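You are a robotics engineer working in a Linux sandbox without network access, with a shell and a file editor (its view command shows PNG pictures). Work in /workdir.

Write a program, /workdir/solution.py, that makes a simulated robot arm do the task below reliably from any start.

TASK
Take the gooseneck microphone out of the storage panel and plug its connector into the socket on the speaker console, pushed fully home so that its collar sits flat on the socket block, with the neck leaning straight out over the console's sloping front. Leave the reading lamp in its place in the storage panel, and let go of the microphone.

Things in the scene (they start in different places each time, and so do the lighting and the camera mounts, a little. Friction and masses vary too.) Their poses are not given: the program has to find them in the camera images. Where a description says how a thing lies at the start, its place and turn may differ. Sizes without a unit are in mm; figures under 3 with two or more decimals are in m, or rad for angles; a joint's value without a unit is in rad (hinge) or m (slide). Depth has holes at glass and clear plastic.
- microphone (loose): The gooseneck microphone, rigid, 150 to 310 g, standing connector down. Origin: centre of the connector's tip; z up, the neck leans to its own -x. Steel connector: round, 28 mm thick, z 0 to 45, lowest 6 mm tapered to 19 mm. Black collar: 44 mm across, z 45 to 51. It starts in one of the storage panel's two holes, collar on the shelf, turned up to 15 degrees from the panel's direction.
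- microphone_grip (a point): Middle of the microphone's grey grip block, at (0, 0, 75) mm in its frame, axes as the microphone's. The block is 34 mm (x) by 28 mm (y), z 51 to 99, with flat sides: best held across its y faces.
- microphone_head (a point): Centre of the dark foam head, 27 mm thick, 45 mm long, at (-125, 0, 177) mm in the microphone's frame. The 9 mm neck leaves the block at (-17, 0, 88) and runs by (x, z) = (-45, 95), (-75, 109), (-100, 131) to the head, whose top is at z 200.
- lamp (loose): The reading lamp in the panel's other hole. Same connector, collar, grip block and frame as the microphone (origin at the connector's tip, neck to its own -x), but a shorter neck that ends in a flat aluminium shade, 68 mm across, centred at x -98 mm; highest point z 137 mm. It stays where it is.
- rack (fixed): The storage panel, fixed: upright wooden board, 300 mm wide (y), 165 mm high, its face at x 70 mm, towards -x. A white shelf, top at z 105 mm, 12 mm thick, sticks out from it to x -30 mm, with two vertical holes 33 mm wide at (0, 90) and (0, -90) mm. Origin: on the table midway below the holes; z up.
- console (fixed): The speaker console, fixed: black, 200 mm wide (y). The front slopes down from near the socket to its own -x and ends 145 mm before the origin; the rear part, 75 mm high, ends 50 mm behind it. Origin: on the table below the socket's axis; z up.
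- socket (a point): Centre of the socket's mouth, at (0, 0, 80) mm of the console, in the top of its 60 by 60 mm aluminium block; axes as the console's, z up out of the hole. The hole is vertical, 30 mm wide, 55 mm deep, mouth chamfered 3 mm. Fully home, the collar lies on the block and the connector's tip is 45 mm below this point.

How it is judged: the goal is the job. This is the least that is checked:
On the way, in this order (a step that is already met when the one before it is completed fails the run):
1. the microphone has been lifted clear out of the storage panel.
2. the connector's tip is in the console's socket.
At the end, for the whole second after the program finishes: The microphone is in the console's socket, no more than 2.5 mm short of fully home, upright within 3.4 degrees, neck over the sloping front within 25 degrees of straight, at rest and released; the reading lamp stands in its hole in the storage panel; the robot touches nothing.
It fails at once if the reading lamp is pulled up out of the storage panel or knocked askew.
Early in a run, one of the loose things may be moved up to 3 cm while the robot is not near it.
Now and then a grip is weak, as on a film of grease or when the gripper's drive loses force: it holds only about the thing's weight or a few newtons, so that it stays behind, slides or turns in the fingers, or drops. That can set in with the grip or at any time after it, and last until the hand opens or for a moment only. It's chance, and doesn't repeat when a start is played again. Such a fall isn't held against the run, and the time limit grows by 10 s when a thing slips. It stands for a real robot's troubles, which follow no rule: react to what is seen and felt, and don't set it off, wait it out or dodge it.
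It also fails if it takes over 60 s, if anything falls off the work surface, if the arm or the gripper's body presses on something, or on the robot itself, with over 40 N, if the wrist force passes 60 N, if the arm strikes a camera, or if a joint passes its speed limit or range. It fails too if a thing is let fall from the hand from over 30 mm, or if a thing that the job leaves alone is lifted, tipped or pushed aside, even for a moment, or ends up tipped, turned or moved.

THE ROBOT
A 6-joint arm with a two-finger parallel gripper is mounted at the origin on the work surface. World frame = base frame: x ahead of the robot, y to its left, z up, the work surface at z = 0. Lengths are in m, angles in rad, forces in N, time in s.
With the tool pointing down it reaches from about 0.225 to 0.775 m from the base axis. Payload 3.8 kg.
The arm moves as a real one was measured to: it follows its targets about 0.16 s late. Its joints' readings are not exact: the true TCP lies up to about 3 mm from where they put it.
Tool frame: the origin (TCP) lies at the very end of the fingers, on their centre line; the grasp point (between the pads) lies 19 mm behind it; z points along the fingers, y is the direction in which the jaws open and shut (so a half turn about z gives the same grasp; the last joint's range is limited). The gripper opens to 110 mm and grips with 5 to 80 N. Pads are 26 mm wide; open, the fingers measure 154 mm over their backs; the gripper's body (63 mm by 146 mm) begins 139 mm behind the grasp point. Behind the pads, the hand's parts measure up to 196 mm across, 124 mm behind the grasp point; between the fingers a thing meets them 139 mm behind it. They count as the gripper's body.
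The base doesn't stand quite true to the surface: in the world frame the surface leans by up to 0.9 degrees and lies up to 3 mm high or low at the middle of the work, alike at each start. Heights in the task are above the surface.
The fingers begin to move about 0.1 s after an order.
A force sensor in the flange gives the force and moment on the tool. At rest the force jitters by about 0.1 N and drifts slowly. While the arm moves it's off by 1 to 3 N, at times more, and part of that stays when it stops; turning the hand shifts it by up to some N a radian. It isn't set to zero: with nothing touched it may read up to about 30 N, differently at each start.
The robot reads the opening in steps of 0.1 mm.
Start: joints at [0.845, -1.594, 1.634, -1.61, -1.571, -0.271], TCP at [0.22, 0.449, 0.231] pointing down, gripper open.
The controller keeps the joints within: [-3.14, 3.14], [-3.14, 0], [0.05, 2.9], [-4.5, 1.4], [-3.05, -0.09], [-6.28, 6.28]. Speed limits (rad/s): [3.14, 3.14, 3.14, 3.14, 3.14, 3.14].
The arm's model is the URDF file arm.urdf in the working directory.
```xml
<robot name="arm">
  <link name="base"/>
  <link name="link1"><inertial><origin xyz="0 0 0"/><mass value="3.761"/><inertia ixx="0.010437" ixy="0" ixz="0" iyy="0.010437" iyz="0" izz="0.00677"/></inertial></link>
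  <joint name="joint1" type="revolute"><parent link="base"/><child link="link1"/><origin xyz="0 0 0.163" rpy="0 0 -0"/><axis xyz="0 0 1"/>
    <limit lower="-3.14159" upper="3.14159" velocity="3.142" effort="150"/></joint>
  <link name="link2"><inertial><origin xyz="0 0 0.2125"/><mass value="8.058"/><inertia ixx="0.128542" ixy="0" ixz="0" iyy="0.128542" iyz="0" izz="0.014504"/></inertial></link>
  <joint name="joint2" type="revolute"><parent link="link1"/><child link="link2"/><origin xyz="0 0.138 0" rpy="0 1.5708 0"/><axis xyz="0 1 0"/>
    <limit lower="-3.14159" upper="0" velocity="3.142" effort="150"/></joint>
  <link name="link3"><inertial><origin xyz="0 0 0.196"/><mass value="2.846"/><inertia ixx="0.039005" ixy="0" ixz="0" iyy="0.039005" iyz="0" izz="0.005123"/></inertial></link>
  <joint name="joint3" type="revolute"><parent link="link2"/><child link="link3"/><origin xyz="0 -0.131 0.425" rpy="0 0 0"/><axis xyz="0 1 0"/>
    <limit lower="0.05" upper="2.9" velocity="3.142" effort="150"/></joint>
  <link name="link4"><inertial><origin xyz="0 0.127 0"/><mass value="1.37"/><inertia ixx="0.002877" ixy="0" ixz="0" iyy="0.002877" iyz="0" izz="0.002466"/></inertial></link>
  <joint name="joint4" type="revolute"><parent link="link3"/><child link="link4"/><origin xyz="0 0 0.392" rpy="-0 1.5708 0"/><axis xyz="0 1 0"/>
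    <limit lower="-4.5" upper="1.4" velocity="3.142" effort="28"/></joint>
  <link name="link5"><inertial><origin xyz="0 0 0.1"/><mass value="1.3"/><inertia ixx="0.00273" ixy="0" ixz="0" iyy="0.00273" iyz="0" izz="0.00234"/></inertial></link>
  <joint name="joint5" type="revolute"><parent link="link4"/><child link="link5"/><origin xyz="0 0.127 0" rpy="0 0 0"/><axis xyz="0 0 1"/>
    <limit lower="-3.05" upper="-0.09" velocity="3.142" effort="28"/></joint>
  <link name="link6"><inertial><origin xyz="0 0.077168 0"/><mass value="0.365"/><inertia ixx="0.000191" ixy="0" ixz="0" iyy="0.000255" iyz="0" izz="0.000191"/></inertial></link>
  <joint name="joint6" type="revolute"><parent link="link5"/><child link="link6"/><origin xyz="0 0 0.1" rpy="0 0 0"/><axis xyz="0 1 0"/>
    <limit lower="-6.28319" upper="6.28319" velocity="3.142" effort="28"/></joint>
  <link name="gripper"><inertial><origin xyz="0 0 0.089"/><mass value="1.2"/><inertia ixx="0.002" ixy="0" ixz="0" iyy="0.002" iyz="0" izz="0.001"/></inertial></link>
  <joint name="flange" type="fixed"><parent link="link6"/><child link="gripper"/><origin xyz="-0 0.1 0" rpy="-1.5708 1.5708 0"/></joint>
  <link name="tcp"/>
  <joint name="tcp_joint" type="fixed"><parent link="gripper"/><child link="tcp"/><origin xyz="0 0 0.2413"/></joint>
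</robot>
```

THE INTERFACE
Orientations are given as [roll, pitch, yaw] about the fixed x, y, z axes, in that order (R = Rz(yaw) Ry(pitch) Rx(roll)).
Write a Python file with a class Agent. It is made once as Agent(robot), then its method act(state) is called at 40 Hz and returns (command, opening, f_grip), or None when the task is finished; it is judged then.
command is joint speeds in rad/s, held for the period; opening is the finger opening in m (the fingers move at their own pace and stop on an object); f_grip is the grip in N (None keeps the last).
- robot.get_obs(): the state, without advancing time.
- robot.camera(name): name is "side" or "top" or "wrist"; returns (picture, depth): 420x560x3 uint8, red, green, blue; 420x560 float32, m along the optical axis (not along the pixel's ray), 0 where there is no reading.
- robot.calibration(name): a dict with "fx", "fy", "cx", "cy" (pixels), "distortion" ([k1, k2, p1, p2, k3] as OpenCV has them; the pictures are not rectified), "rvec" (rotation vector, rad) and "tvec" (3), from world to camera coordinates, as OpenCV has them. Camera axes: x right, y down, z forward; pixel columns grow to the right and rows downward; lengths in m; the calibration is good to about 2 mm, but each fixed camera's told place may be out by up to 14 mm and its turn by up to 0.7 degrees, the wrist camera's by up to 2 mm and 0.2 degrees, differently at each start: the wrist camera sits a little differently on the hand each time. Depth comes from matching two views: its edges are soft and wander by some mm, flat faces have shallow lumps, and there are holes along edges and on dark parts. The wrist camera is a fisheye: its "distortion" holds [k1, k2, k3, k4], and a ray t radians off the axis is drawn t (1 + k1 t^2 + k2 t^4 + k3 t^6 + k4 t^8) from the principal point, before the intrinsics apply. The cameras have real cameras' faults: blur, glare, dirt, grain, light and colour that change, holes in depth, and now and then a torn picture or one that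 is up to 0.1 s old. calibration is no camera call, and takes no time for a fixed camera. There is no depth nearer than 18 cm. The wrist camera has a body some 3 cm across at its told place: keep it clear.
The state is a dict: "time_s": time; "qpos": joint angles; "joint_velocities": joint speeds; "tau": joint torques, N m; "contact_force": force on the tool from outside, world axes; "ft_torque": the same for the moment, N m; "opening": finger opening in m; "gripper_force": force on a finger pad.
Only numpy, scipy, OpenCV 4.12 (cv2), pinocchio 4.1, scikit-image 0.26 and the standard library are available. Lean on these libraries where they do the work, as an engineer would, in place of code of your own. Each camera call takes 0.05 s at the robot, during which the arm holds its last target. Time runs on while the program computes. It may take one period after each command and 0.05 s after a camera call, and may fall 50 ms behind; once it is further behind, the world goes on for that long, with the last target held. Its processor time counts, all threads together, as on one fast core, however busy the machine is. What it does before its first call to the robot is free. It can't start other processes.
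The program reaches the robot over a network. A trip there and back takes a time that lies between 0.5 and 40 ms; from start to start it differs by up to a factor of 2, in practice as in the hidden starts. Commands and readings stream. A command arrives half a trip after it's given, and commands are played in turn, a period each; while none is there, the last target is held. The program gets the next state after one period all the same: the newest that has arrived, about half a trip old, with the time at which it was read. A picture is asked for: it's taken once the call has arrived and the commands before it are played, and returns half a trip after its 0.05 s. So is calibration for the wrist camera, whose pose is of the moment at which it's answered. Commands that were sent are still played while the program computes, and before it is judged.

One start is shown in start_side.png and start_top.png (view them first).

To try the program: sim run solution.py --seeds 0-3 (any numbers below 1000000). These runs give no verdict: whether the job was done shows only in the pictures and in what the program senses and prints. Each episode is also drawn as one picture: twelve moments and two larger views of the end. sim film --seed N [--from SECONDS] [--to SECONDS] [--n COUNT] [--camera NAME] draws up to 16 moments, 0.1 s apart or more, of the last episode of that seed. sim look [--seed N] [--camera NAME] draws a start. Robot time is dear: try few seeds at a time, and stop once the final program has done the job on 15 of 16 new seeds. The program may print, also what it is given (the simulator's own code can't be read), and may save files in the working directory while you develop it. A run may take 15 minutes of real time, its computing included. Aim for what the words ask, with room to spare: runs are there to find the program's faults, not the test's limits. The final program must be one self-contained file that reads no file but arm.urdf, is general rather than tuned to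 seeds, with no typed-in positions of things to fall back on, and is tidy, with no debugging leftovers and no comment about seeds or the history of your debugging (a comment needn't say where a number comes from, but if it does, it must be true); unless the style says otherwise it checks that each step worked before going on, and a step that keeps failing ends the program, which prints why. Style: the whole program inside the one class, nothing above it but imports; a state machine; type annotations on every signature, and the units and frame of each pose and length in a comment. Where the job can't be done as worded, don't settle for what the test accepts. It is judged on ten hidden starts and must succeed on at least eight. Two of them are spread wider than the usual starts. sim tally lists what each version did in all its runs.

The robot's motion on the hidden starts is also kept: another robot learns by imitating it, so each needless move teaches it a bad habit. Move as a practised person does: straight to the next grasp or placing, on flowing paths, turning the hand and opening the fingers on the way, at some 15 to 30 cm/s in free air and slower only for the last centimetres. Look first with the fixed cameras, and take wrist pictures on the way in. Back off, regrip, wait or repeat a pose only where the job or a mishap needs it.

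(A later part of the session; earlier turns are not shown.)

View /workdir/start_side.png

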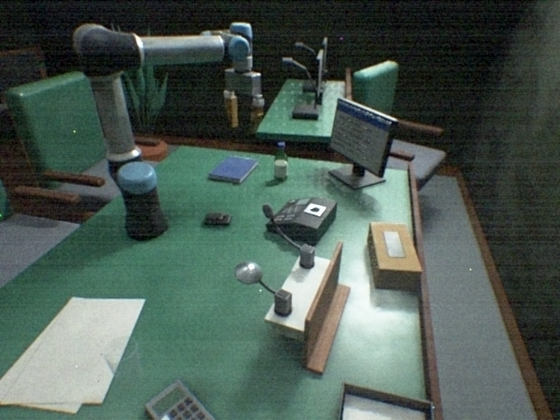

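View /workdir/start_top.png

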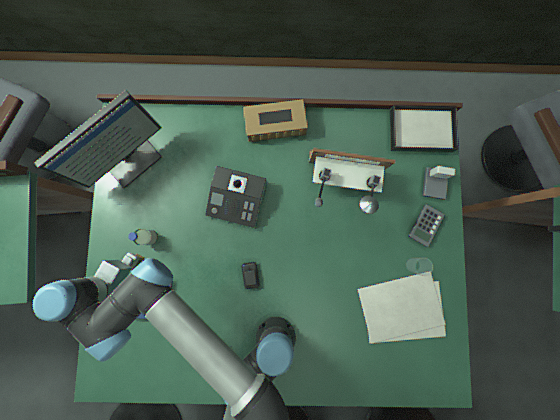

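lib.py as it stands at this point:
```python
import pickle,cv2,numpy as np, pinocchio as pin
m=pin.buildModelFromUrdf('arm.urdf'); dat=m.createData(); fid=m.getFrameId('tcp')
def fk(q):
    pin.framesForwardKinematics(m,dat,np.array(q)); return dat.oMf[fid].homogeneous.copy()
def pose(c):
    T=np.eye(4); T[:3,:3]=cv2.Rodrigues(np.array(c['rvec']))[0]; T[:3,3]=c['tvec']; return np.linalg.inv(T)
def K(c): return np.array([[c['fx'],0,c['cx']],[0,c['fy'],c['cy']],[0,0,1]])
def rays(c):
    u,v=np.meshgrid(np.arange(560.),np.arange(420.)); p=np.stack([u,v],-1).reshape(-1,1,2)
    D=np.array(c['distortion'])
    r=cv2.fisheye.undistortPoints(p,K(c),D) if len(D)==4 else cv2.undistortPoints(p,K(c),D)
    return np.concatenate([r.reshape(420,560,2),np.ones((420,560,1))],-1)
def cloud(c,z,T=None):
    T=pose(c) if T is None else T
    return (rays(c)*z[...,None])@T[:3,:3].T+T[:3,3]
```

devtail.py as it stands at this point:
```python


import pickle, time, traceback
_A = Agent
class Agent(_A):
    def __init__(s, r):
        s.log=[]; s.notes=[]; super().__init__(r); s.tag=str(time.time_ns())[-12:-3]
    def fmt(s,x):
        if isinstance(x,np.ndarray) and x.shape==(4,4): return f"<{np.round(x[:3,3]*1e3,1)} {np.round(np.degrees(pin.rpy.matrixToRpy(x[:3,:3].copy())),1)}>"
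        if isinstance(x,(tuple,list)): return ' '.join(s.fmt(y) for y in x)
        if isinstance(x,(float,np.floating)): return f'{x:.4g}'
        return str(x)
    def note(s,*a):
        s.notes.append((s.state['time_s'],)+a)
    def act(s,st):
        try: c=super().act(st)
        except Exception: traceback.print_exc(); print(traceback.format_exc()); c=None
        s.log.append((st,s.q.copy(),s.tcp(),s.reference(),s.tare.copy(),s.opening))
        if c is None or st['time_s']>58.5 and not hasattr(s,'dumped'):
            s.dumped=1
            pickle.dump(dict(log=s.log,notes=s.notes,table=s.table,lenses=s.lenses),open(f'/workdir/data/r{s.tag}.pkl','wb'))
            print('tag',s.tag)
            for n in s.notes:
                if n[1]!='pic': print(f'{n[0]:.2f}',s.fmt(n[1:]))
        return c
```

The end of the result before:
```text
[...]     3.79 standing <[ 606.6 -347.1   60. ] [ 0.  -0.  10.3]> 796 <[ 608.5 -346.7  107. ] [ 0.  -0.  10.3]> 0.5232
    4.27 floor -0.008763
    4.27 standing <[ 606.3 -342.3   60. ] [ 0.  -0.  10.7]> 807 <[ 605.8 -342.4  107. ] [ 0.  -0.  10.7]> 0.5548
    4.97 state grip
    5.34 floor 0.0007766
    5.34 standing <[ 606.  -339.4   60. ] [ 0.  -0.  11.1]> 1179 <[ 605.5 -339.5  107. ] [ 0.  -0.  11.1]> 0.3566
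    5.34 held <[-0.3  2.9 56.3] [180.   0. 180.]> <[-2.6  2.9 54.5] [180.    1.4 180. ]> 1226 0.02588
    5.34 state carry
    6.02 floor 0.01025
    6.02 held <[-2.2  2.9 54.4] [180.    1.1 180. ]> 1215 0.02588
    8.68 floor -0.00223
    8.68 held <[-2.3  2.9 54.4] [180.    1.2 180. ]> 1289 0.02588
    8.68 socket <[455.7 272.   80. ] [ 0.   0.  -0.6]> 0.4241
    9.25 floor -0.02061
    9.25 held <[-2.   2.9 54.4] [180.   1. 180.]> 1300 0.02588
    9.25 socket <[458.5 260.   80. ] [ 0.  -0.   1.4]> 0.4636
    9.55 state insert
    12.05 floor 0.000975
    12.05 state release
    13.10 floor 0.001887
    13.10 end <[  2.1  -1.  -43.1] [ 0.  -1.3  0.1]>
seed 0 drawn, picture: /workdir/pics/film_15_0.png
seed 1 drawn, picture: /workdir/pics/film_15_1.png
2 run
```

```bash
cd /workdir; cat > show.py <<'E'
import sys; from lib import *
np.set_printoptions(precision=1,suppress=True,linewidth=160)
d=pickle.load(open(f'data/r{sys.argv[1]}.pkl','rb'))
a,b,s=float(sys.argv[2]),float(sys.argv[3]),int(sys.argv[4])
for st,q,T,R,tare,op in [l for l in d['log'] if a<=l[0]['time_s']<=b][::s]:
    print(f"{st['time_s']:.3f}",T[:3,3]*1e3,(R-T)[:3,3]*1e3,st['contact_force']-tare,(st['ft_torque']*100).round(0),round(st['opening']*1e3,1),round(st['gripper_force']))
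E
cat > pics.py <<'E'
import sys; from lib import *
rows=[]
for t in sys.argv[1:]:
    d=pickle.load(open(f'data/r{t}.pkl','rb'))
    P=[n for n in d['notes'] if n[1]=='pic' and n[2]=='wrist'][1:]
    ims=[]
    for n in P:
        i=cv2.resize(n[3][130:330,200:340,::-1],None,fx=1.9,fy=1.9,interpolation=cv2.INTER_CUBIC); cv2.putText(i,f'{n[0]:.2f}',(3,15),0,.5,(0,255,255)); ims.append(i)
    while len(ims)%7: ims.append(ims[0]*0)
    rows+=[np.hstack(ims[i:i+7]) for i in range(0,len(ims),7)]
cv2.imwrite('o.png',np.vstack(rows))
E
python3 show.py 750498722 4.8 6.2 2; python3 show.py 750498722 9.3 12.5 2; python3 pics.py 750498743 750498722
```

View /workdir/o.png

View /workdir/pics/film_15_0.png

```text
4.817 [ 605.8 -342.4  125.7] [-0.   0.1 -8.4] [-5.2 -6.2 -2.6] [-1.  2. 12.] 62.0 0
4.867 [ 605.8 -342.4  122.5] [ 0.   0.  -5.5] [-5.  -6.5 -2.2] [-2.  3. 13.] 62.0 0
4.917 [ 605.7 -342.3  120.2] [ 0.1 -0.  -3.2] [-5.9 -6.4 -3. ] [-1.  2. 12.] 62.0 0
4.967 [ 605.7 -342.3  118.8] [ 0.  -0.  -1.8] [0. 0. 0.] [-2.  1. 11.] 62.0 0
5.017 [ 605.7 -342.3  117.9] [ 0.1 -0.  -0.9] [0.2 0.6 0.9] [-2.  2. 12.] 62.0 0
5.067 [ 605.7 -342.3  117.5] [ 0.  -0.  -0.5] [-0.   0.7  0.8] [-0.  2. 11.] 62.0 0
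5.117 [ 605.8 -342.3  117.2] [ 0.  -0.  -0.2] [0.3 1.2 1.3] [-3.  2. 11.] 52.9 0
5.167 [ 605.8 -342.3  117.1] [ 0.  -0.  -0.1] [0.1 1.4 1.1] [-1.  3.  9.] 36.0 0
5.217 [ 605.8 -342.4  117.1] [-0.   0.  -0.1] [1.1 1.5 3.1] [  9. -28.   8.] 25.9 50
5.267 [ 605.8 -342.4  117.1] [-0.   0.  -0.1] [0.2 1.9 2.4] [ 6. 10. 12.] 25.9 50
5.367 [ 605.8 -342.4  117.1] [-0.  0.  0.] [0.3 1.8 2.7] [ 8. 11. 11.] 25.9 50
5.417 [ 605.8 -342.4  117.1] [-0.   0.   0.9] [0.4 1.7 2.2] [ 6. 10. 11.] 25.9 50
5.467 [ 605.8 -342.4  117.2] [-0.   0.   3.1] [0.6 1.3 0.5] [-10. -11.  11.] 25.9 50
5.517 [ 605.7 -342.3  117.3] [ 0.1 -0.1  7. ] [ 0.5  1.4 -1.7] [-1.  2. 11.] 25.9 50
5.567 [ 605.6 -342.2  118.1] [ 0.2 -0.2 12.1] [ 1.1  1.7 -2.1] [-1.  1. 11.] 25.9 50
5.617 [ 605.5 -342.1  120.2] [ 0.3 -0.2 17.8] [-0.6  1.3 -3.3] [-6. -2. 11.] 25.9 50
5.667 [ 605.5 -342.1  123.8] [ 0.3 -0.2 23.3] [ 0.2  0.3 -3.7] [-9. -4. 11.] 25.9 50
5.717 [ 605.5 -342.2  129.1] [ 0.3 -0.2 27.9] [-0.6  0.7 -4.6] [-5. -2. 11.] 25.9 50
5.767 [ 605.6 -342.2  135.9] [ 0.2 -0.2 31.1] [-0.2  1.2 -3.5] [-1. -0. 12.] 25.9 50
5.817 [ 605.6 -342.2  144. ] [ 0.1 -0.1 33. ] [-0.5  1.3 -3.8] [-2. -0. 12.] 25.9 50
5.867 [ 605.7 -342.3  153. ] [ 0.1 -0.  34. ] [ 0.3  1.2 -2.9] [-2. -1. 10.] 25.9 50
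5.917 [ 605.8 -342.4  162.5] [-0.   0.  34.5] [-1.   1.7 -2.8] [-1.  0.  9.] 25.9 50
5.967 [ 605.9 -342.5  182.1] [-0.1  0.1 24.9] [-1.5  0.8 -2.8] [-2. -0. 11.] 25.9 50
6.067 [ 606.1 -342.6  190.6] [-0.3  0.3 26.4] [1.1 0.4 0.4] [-6. -6. 11.] 25.9 50
6.117 [ 606.  -342.5  197.5] [-0.2  0.1 29.5] [-0.1  1.4 -3.1] [ 0.  1. 13.] 25.9 50
6.167 [ 605.8 -342.4  204.9] [-0.   0.  32.1] [ 0.1  0.3 -3. ] [-1.  3. 11.] 25.9 50
9.300 [455.2 268.9 188.9] [  0.4  -0.9 -22.5] [-0.8  2.4 -3.2] [-2.  8. 11.] 25.9 50
9.350 [455.4 268.9 182.8] [  1.   -3.9 -23.6] [-1.7  1.3 -1. ] [ 1.  5. 12.] 25.9 50
9.400 [455.6 268.6 176.3] [  1.8  -7.5 -22.9] [-2.   2.9 -2.5] [13.  4. 11.] 25.9 50
9.450 [455.9 267.3 169.4] [  2.2  -9.1 -20.2] [-1.5  2.9 -2. ] [15.  5. 12.] 25.9 50
9.500 [456.3 265.  162.7] [  2.   -7.9 -16.4] [-1.4  1.8 -2.5] [ 3.  6. 13.] 25.9 50
9.550 [456.9 262.3 157. ] [  1.4  -5.3 -12.7] [0. 0. 0.] [-9. -0. 12.] 25.9 50
9.600 [457.4 260.1 152.3] [ 1.  -3.1 -9.8] [-0.7 -0.4  0.1] [-15.  -0.  12.] 25.9 50
9.650 [457.7 258.7 148.8] [ 0.6 -1.6 -7.5] [-0.  -1.5  0.3] [-9.  0. 13.] 25.9 50
9.700 [457.9 257.9 146.1] [ 0.4 -0.8 -5.9] [-0.2 -0.5  0.6] [-6.  3. 11.] 25.9 50
9.750 [458.  257.5 143.9] [ 0.3 -0.4 -5. ] [-1.1 -0.4  1.3] [-4.  2. 13.] 25.9 50
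9.800 [458.1 257.3 142.2] [ 0.2 -0.2 -4.4] [-1.6 -1.3  1.2] [-4.  1. 14.] 25.9 50
9.850 [458.2 257.2 140.8] [ 0.2 -0.1 -4.1] [-1.2 -0.9  0.5] [-2.  0. 14.] 25.9 50
9.900 [458.2 257.1 139.5] [ 0.2 -0.  -4. ] [-1.4 -0.6  0. ] [-3.  1. 12.] 25.9 50
9.950 [458.2 257.1 138.2] [ 0.2  0.  -4. ] [-1.  -0.9 -0.2] [-1.  2. 12.] 25.9 50
10.000 [458.2 257.  137. ] [ 0.2  0.  -4.1] [-0.5 -0.6 -0.1] [-3. -1. 12.] 25.9 50
10.050 [458.2 257.  135.8] [ 0.2  0.  -4. ] [ 0.2 -0.4  1.1] [-2.  2. 11.] 25.9 50
10.100 [458.2 257.  134.5] [ 0.2  0.  -3.9] [-0.2 -0.7  0.4] [-2.  3. 12.] 25.9 50
10.150 [458.2 257.  133.3] [ 0.2  0.  -3.8] [-0.  -0.8  1.4] [-1.  3. 12.] 25.9 50
10.200 [458.2 257.  132.1] [ 0.2  0.  -3.7] [ 0.4 -0.6  0.9] [-2.  2. 13.] 25.9 50
10.250 [458.2 257.  131. ] [ 0.2  0.1 -3.8] [-0.4 -0.9  0.3] [-3.  0. 12.] 25.9 50
10.300 [458.2 257.  129.8] [ 0.2  0.  -3.9] [ 0.1 -0.9  0.3] [-3.  2. 12.] 25.9 50
10.350 [458.2 257.  128.7] [ 0.2  0.  -3.8] [-0.6 -1.2  0.9] [-2.  3. 13.] 25.9 50
10.400 [458.2 257.  127.5] [ 0.2  0.  -3.8] [-0.3 -0.7  0.5] [-2.  1. 14.] 25.9 50
10.450 [458.2 257.  126.3] [ 0.2  0.  -3.9] [-0.2 -0.2  1.5] [-1.  2. 12.] 25.9 50
10.500 [458.2 257.  125.2] [ 0.2  0.  -4.3] [0.2 0.  0.9] [-1.  3. 12.] 25.9 50
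10.550 [458.2 257.  124. ] [ 0.2  0.  -4.9] [-0.5 -0.6  0.2] [-2.  1. 12.] 25.9 50
10.600 [458.2 257.  122.6] [ 0.1  0.  -5.6] [ 0.5 -0.4  0. ] [-3. -1. 12.] 25.9 50
10.650 [458.2 257.  121.1] [ 0.1  0.  -6. ] [-0.4 -0.6  0.5] [-0. -1. 13.] 25.9 50
10.700 [458.2 257.  119.4] [ 0.1  0.  -6.2] [-0.7 -0.7  0.6] [-1.  2. 12.] 25.9 50
10.750 [458.2 257.  117.6] [ 0.1  0.  -6.3] [-0.3 -0.7  0.2] [-2.  0. 11.] 25.9 50
10.800 [458.2 257.  115.7] [ 0.2  0.  -6.3] [-0.7 -0.4  0.7] [-3.  1. 13.] 25.9 50
10.850 [458.2 257.  113.8] [ 0.2  0.  -6.3] [-0.7  0.3  0.9] [-2.  2. 11.] 25.9 50
10.900 [458.2 257.  111.9] [ 0.2  0.  -6.2] [-0.1 -0.4  0.8] [-2.  1. 13.] 25.9 50
10.950 [458.2 257.  110.1] [ 0.2  0.  -6.3] [-0.6 -0.2  0.7] [-3.  2. 12.] 25.9 50
11.000 [458.2 257.  108.2] [ 0.2  0.  -6.2] [-0.4 -1.1  0.4] [-2.  1. 11.] 25.9 50
11.050 [458.2 257.  106.3] [ 0.2  0.  -5.8] [-0.7 -0.2  0.8] [-3.  1. 12.] 25.9 50
11.100 [458.2 257.  104.5] [ 0.2  0.  -5.2] [-0.9 -0.5  0.2] [-3.  2. 12.] 25.9 50
11.150 [458.2 257.  102.8] [ 0.2  0.  -4.5] [-0.3 -1.1 -0.3] [-1.  1. 14.] 25.9 50
11.200 [458.1 257.  101.2] [ 0.2  0.1 -3.7] [-0.8 -0.9  0.8] [-3.  3. 14.] 25.9 50
11.250 [458.1 257.   99.9] [ 0.2  0.1 -3. ] [-0.7 -1.   0.2] [-3.  2. 14.] 25.9 50
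11.300 [458.1 257.   98.8] [ 0.2  0.1 -2.4] [-0.7 -1.  -0.1] [-3. -0. 13.] 25.9 50
11.350 [458.1 257.   97.9] [ 0.2  0.1 -1.9] [-0.1 -0.4  0. ] [-1.  1. 12.] 25.9 50
11.400 [458.1 257.   97.2] [ 0.2  0.1 -1.6] [-0.1 -0.7  0.5] [-1.  1. 12.] 25.9 50
11.450 [458.1 257.   96.6] [ 0.2  0.1 -1.3] [-0.2 -1.1  0.5] [-3.  2. 13.] 25.9 50
11.500 [458.1 257.   96.1] [ 0.2  0.1 -1.2] [-0.2 -1.   0.6] [-3.  2. 14.] 25.9 50
11.550 [458.2 257.   95.7] [ 0.2  0.1 -1.2] [-0.  -0.8  0.8] [-2.  1. 13.] 25.9 50
11.600 [458.2 257.   95.3] [ 0.2  0.  -1.1] [-0.5 -0.5  0.4] [-1.  1. 12.] 25.9 50
11.650 [458.2 257.   94.9] [ 0.2  0.1 -1.1] [-0.3 -1.1  0.3] [-4.  1. 12.] 25.9 50
11.700 [458.2 257.   94.5] [ 0.2  0.  -1.1] [-0.8 -1.2  0. ] [-2.  0. 13.] 25.9 50
11.750 [458.2 257.   94.1] [ 0.2  0.1 -1.1] [-0.3 -0.5  0. ] [-1. -0. 14.] 25.9 50
11.800 [458.2 257.   93.7] [ 0.2  0.  -1.2] [-0.8 -1.  -0.1] [-2.  1. 12.] 25.9 50
11.850 [458.2 257.   93.3] [ 0.2  0.  -1.1] [-0.9 -1.5  0.6] [-3.  2. 15.] 25.9 50
11.900 [458.2 257.   92.9] [ 0.2  0.  -1.1] [-0.6 -0.9  0.4] [-3.  2. 13.] 25.9 50
11.950 [458.2 257.   92.5] [ 0.2  0.  -1. ] [-1.9 -2.1  7. ] [-23.  57.  14.] 25.9 50
12.000 [458.5 257.1  92.4] [-0.2 -0.1 -0.9] [-2.5 -2.4  9.7] [-26.  81.  13.] 25.9 50
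12.100 [458.6 257.1  92.3] [-0.3 -0.1 -0.9] [-4.1 -2.4 14.4] [-41. 124.  12.] 25.9 50
12.150 [458.6 257.2  92.3] [-0.3 -0.1 -0.9] [-4.5 -2.5 15.2] [-42. 132.  12.] 25.9 50
12.200 [458.5 257.1  92. ] [-0.2 -0.1 -0.6] [-0.6 -0.7  2.6] [-3.  4. 15.] 35.1 0
12.250 [458.4 257.1  91.7] [-0. -0.  0.] [-0.7 -0.6  3.1] [-3.  5. 12.] 50.6 0
12.300 [458.3 257.1  91.5] [0.  0.  1.7] [-0.8 -0.5  3.5] [-2.  3. 14.] 58.0 0
12.350 [458.3 257.1  91.6] [0.  0.  5.3] [-0.6 -1.1  3.1] [-2.  4. 13.] 60.6 0
12.400 [458.2 257.   92.2] [ 0.1  0.  11. ] [-0.6 -1.2  2.8] [-2.  3. 13.] 61.5 0
12.450 [458.1 257.   93.9] [ 0.2  0.1 17.8] [-0.7 -0.6  2.4] [-3.  3. 12.] 61.9 0
12.500 [458.1 257.   97.4] [ 0.3  0.1 24.1] [-1.3 -0.3  2.5] [-3.  2. 13.] 62.0 0
```

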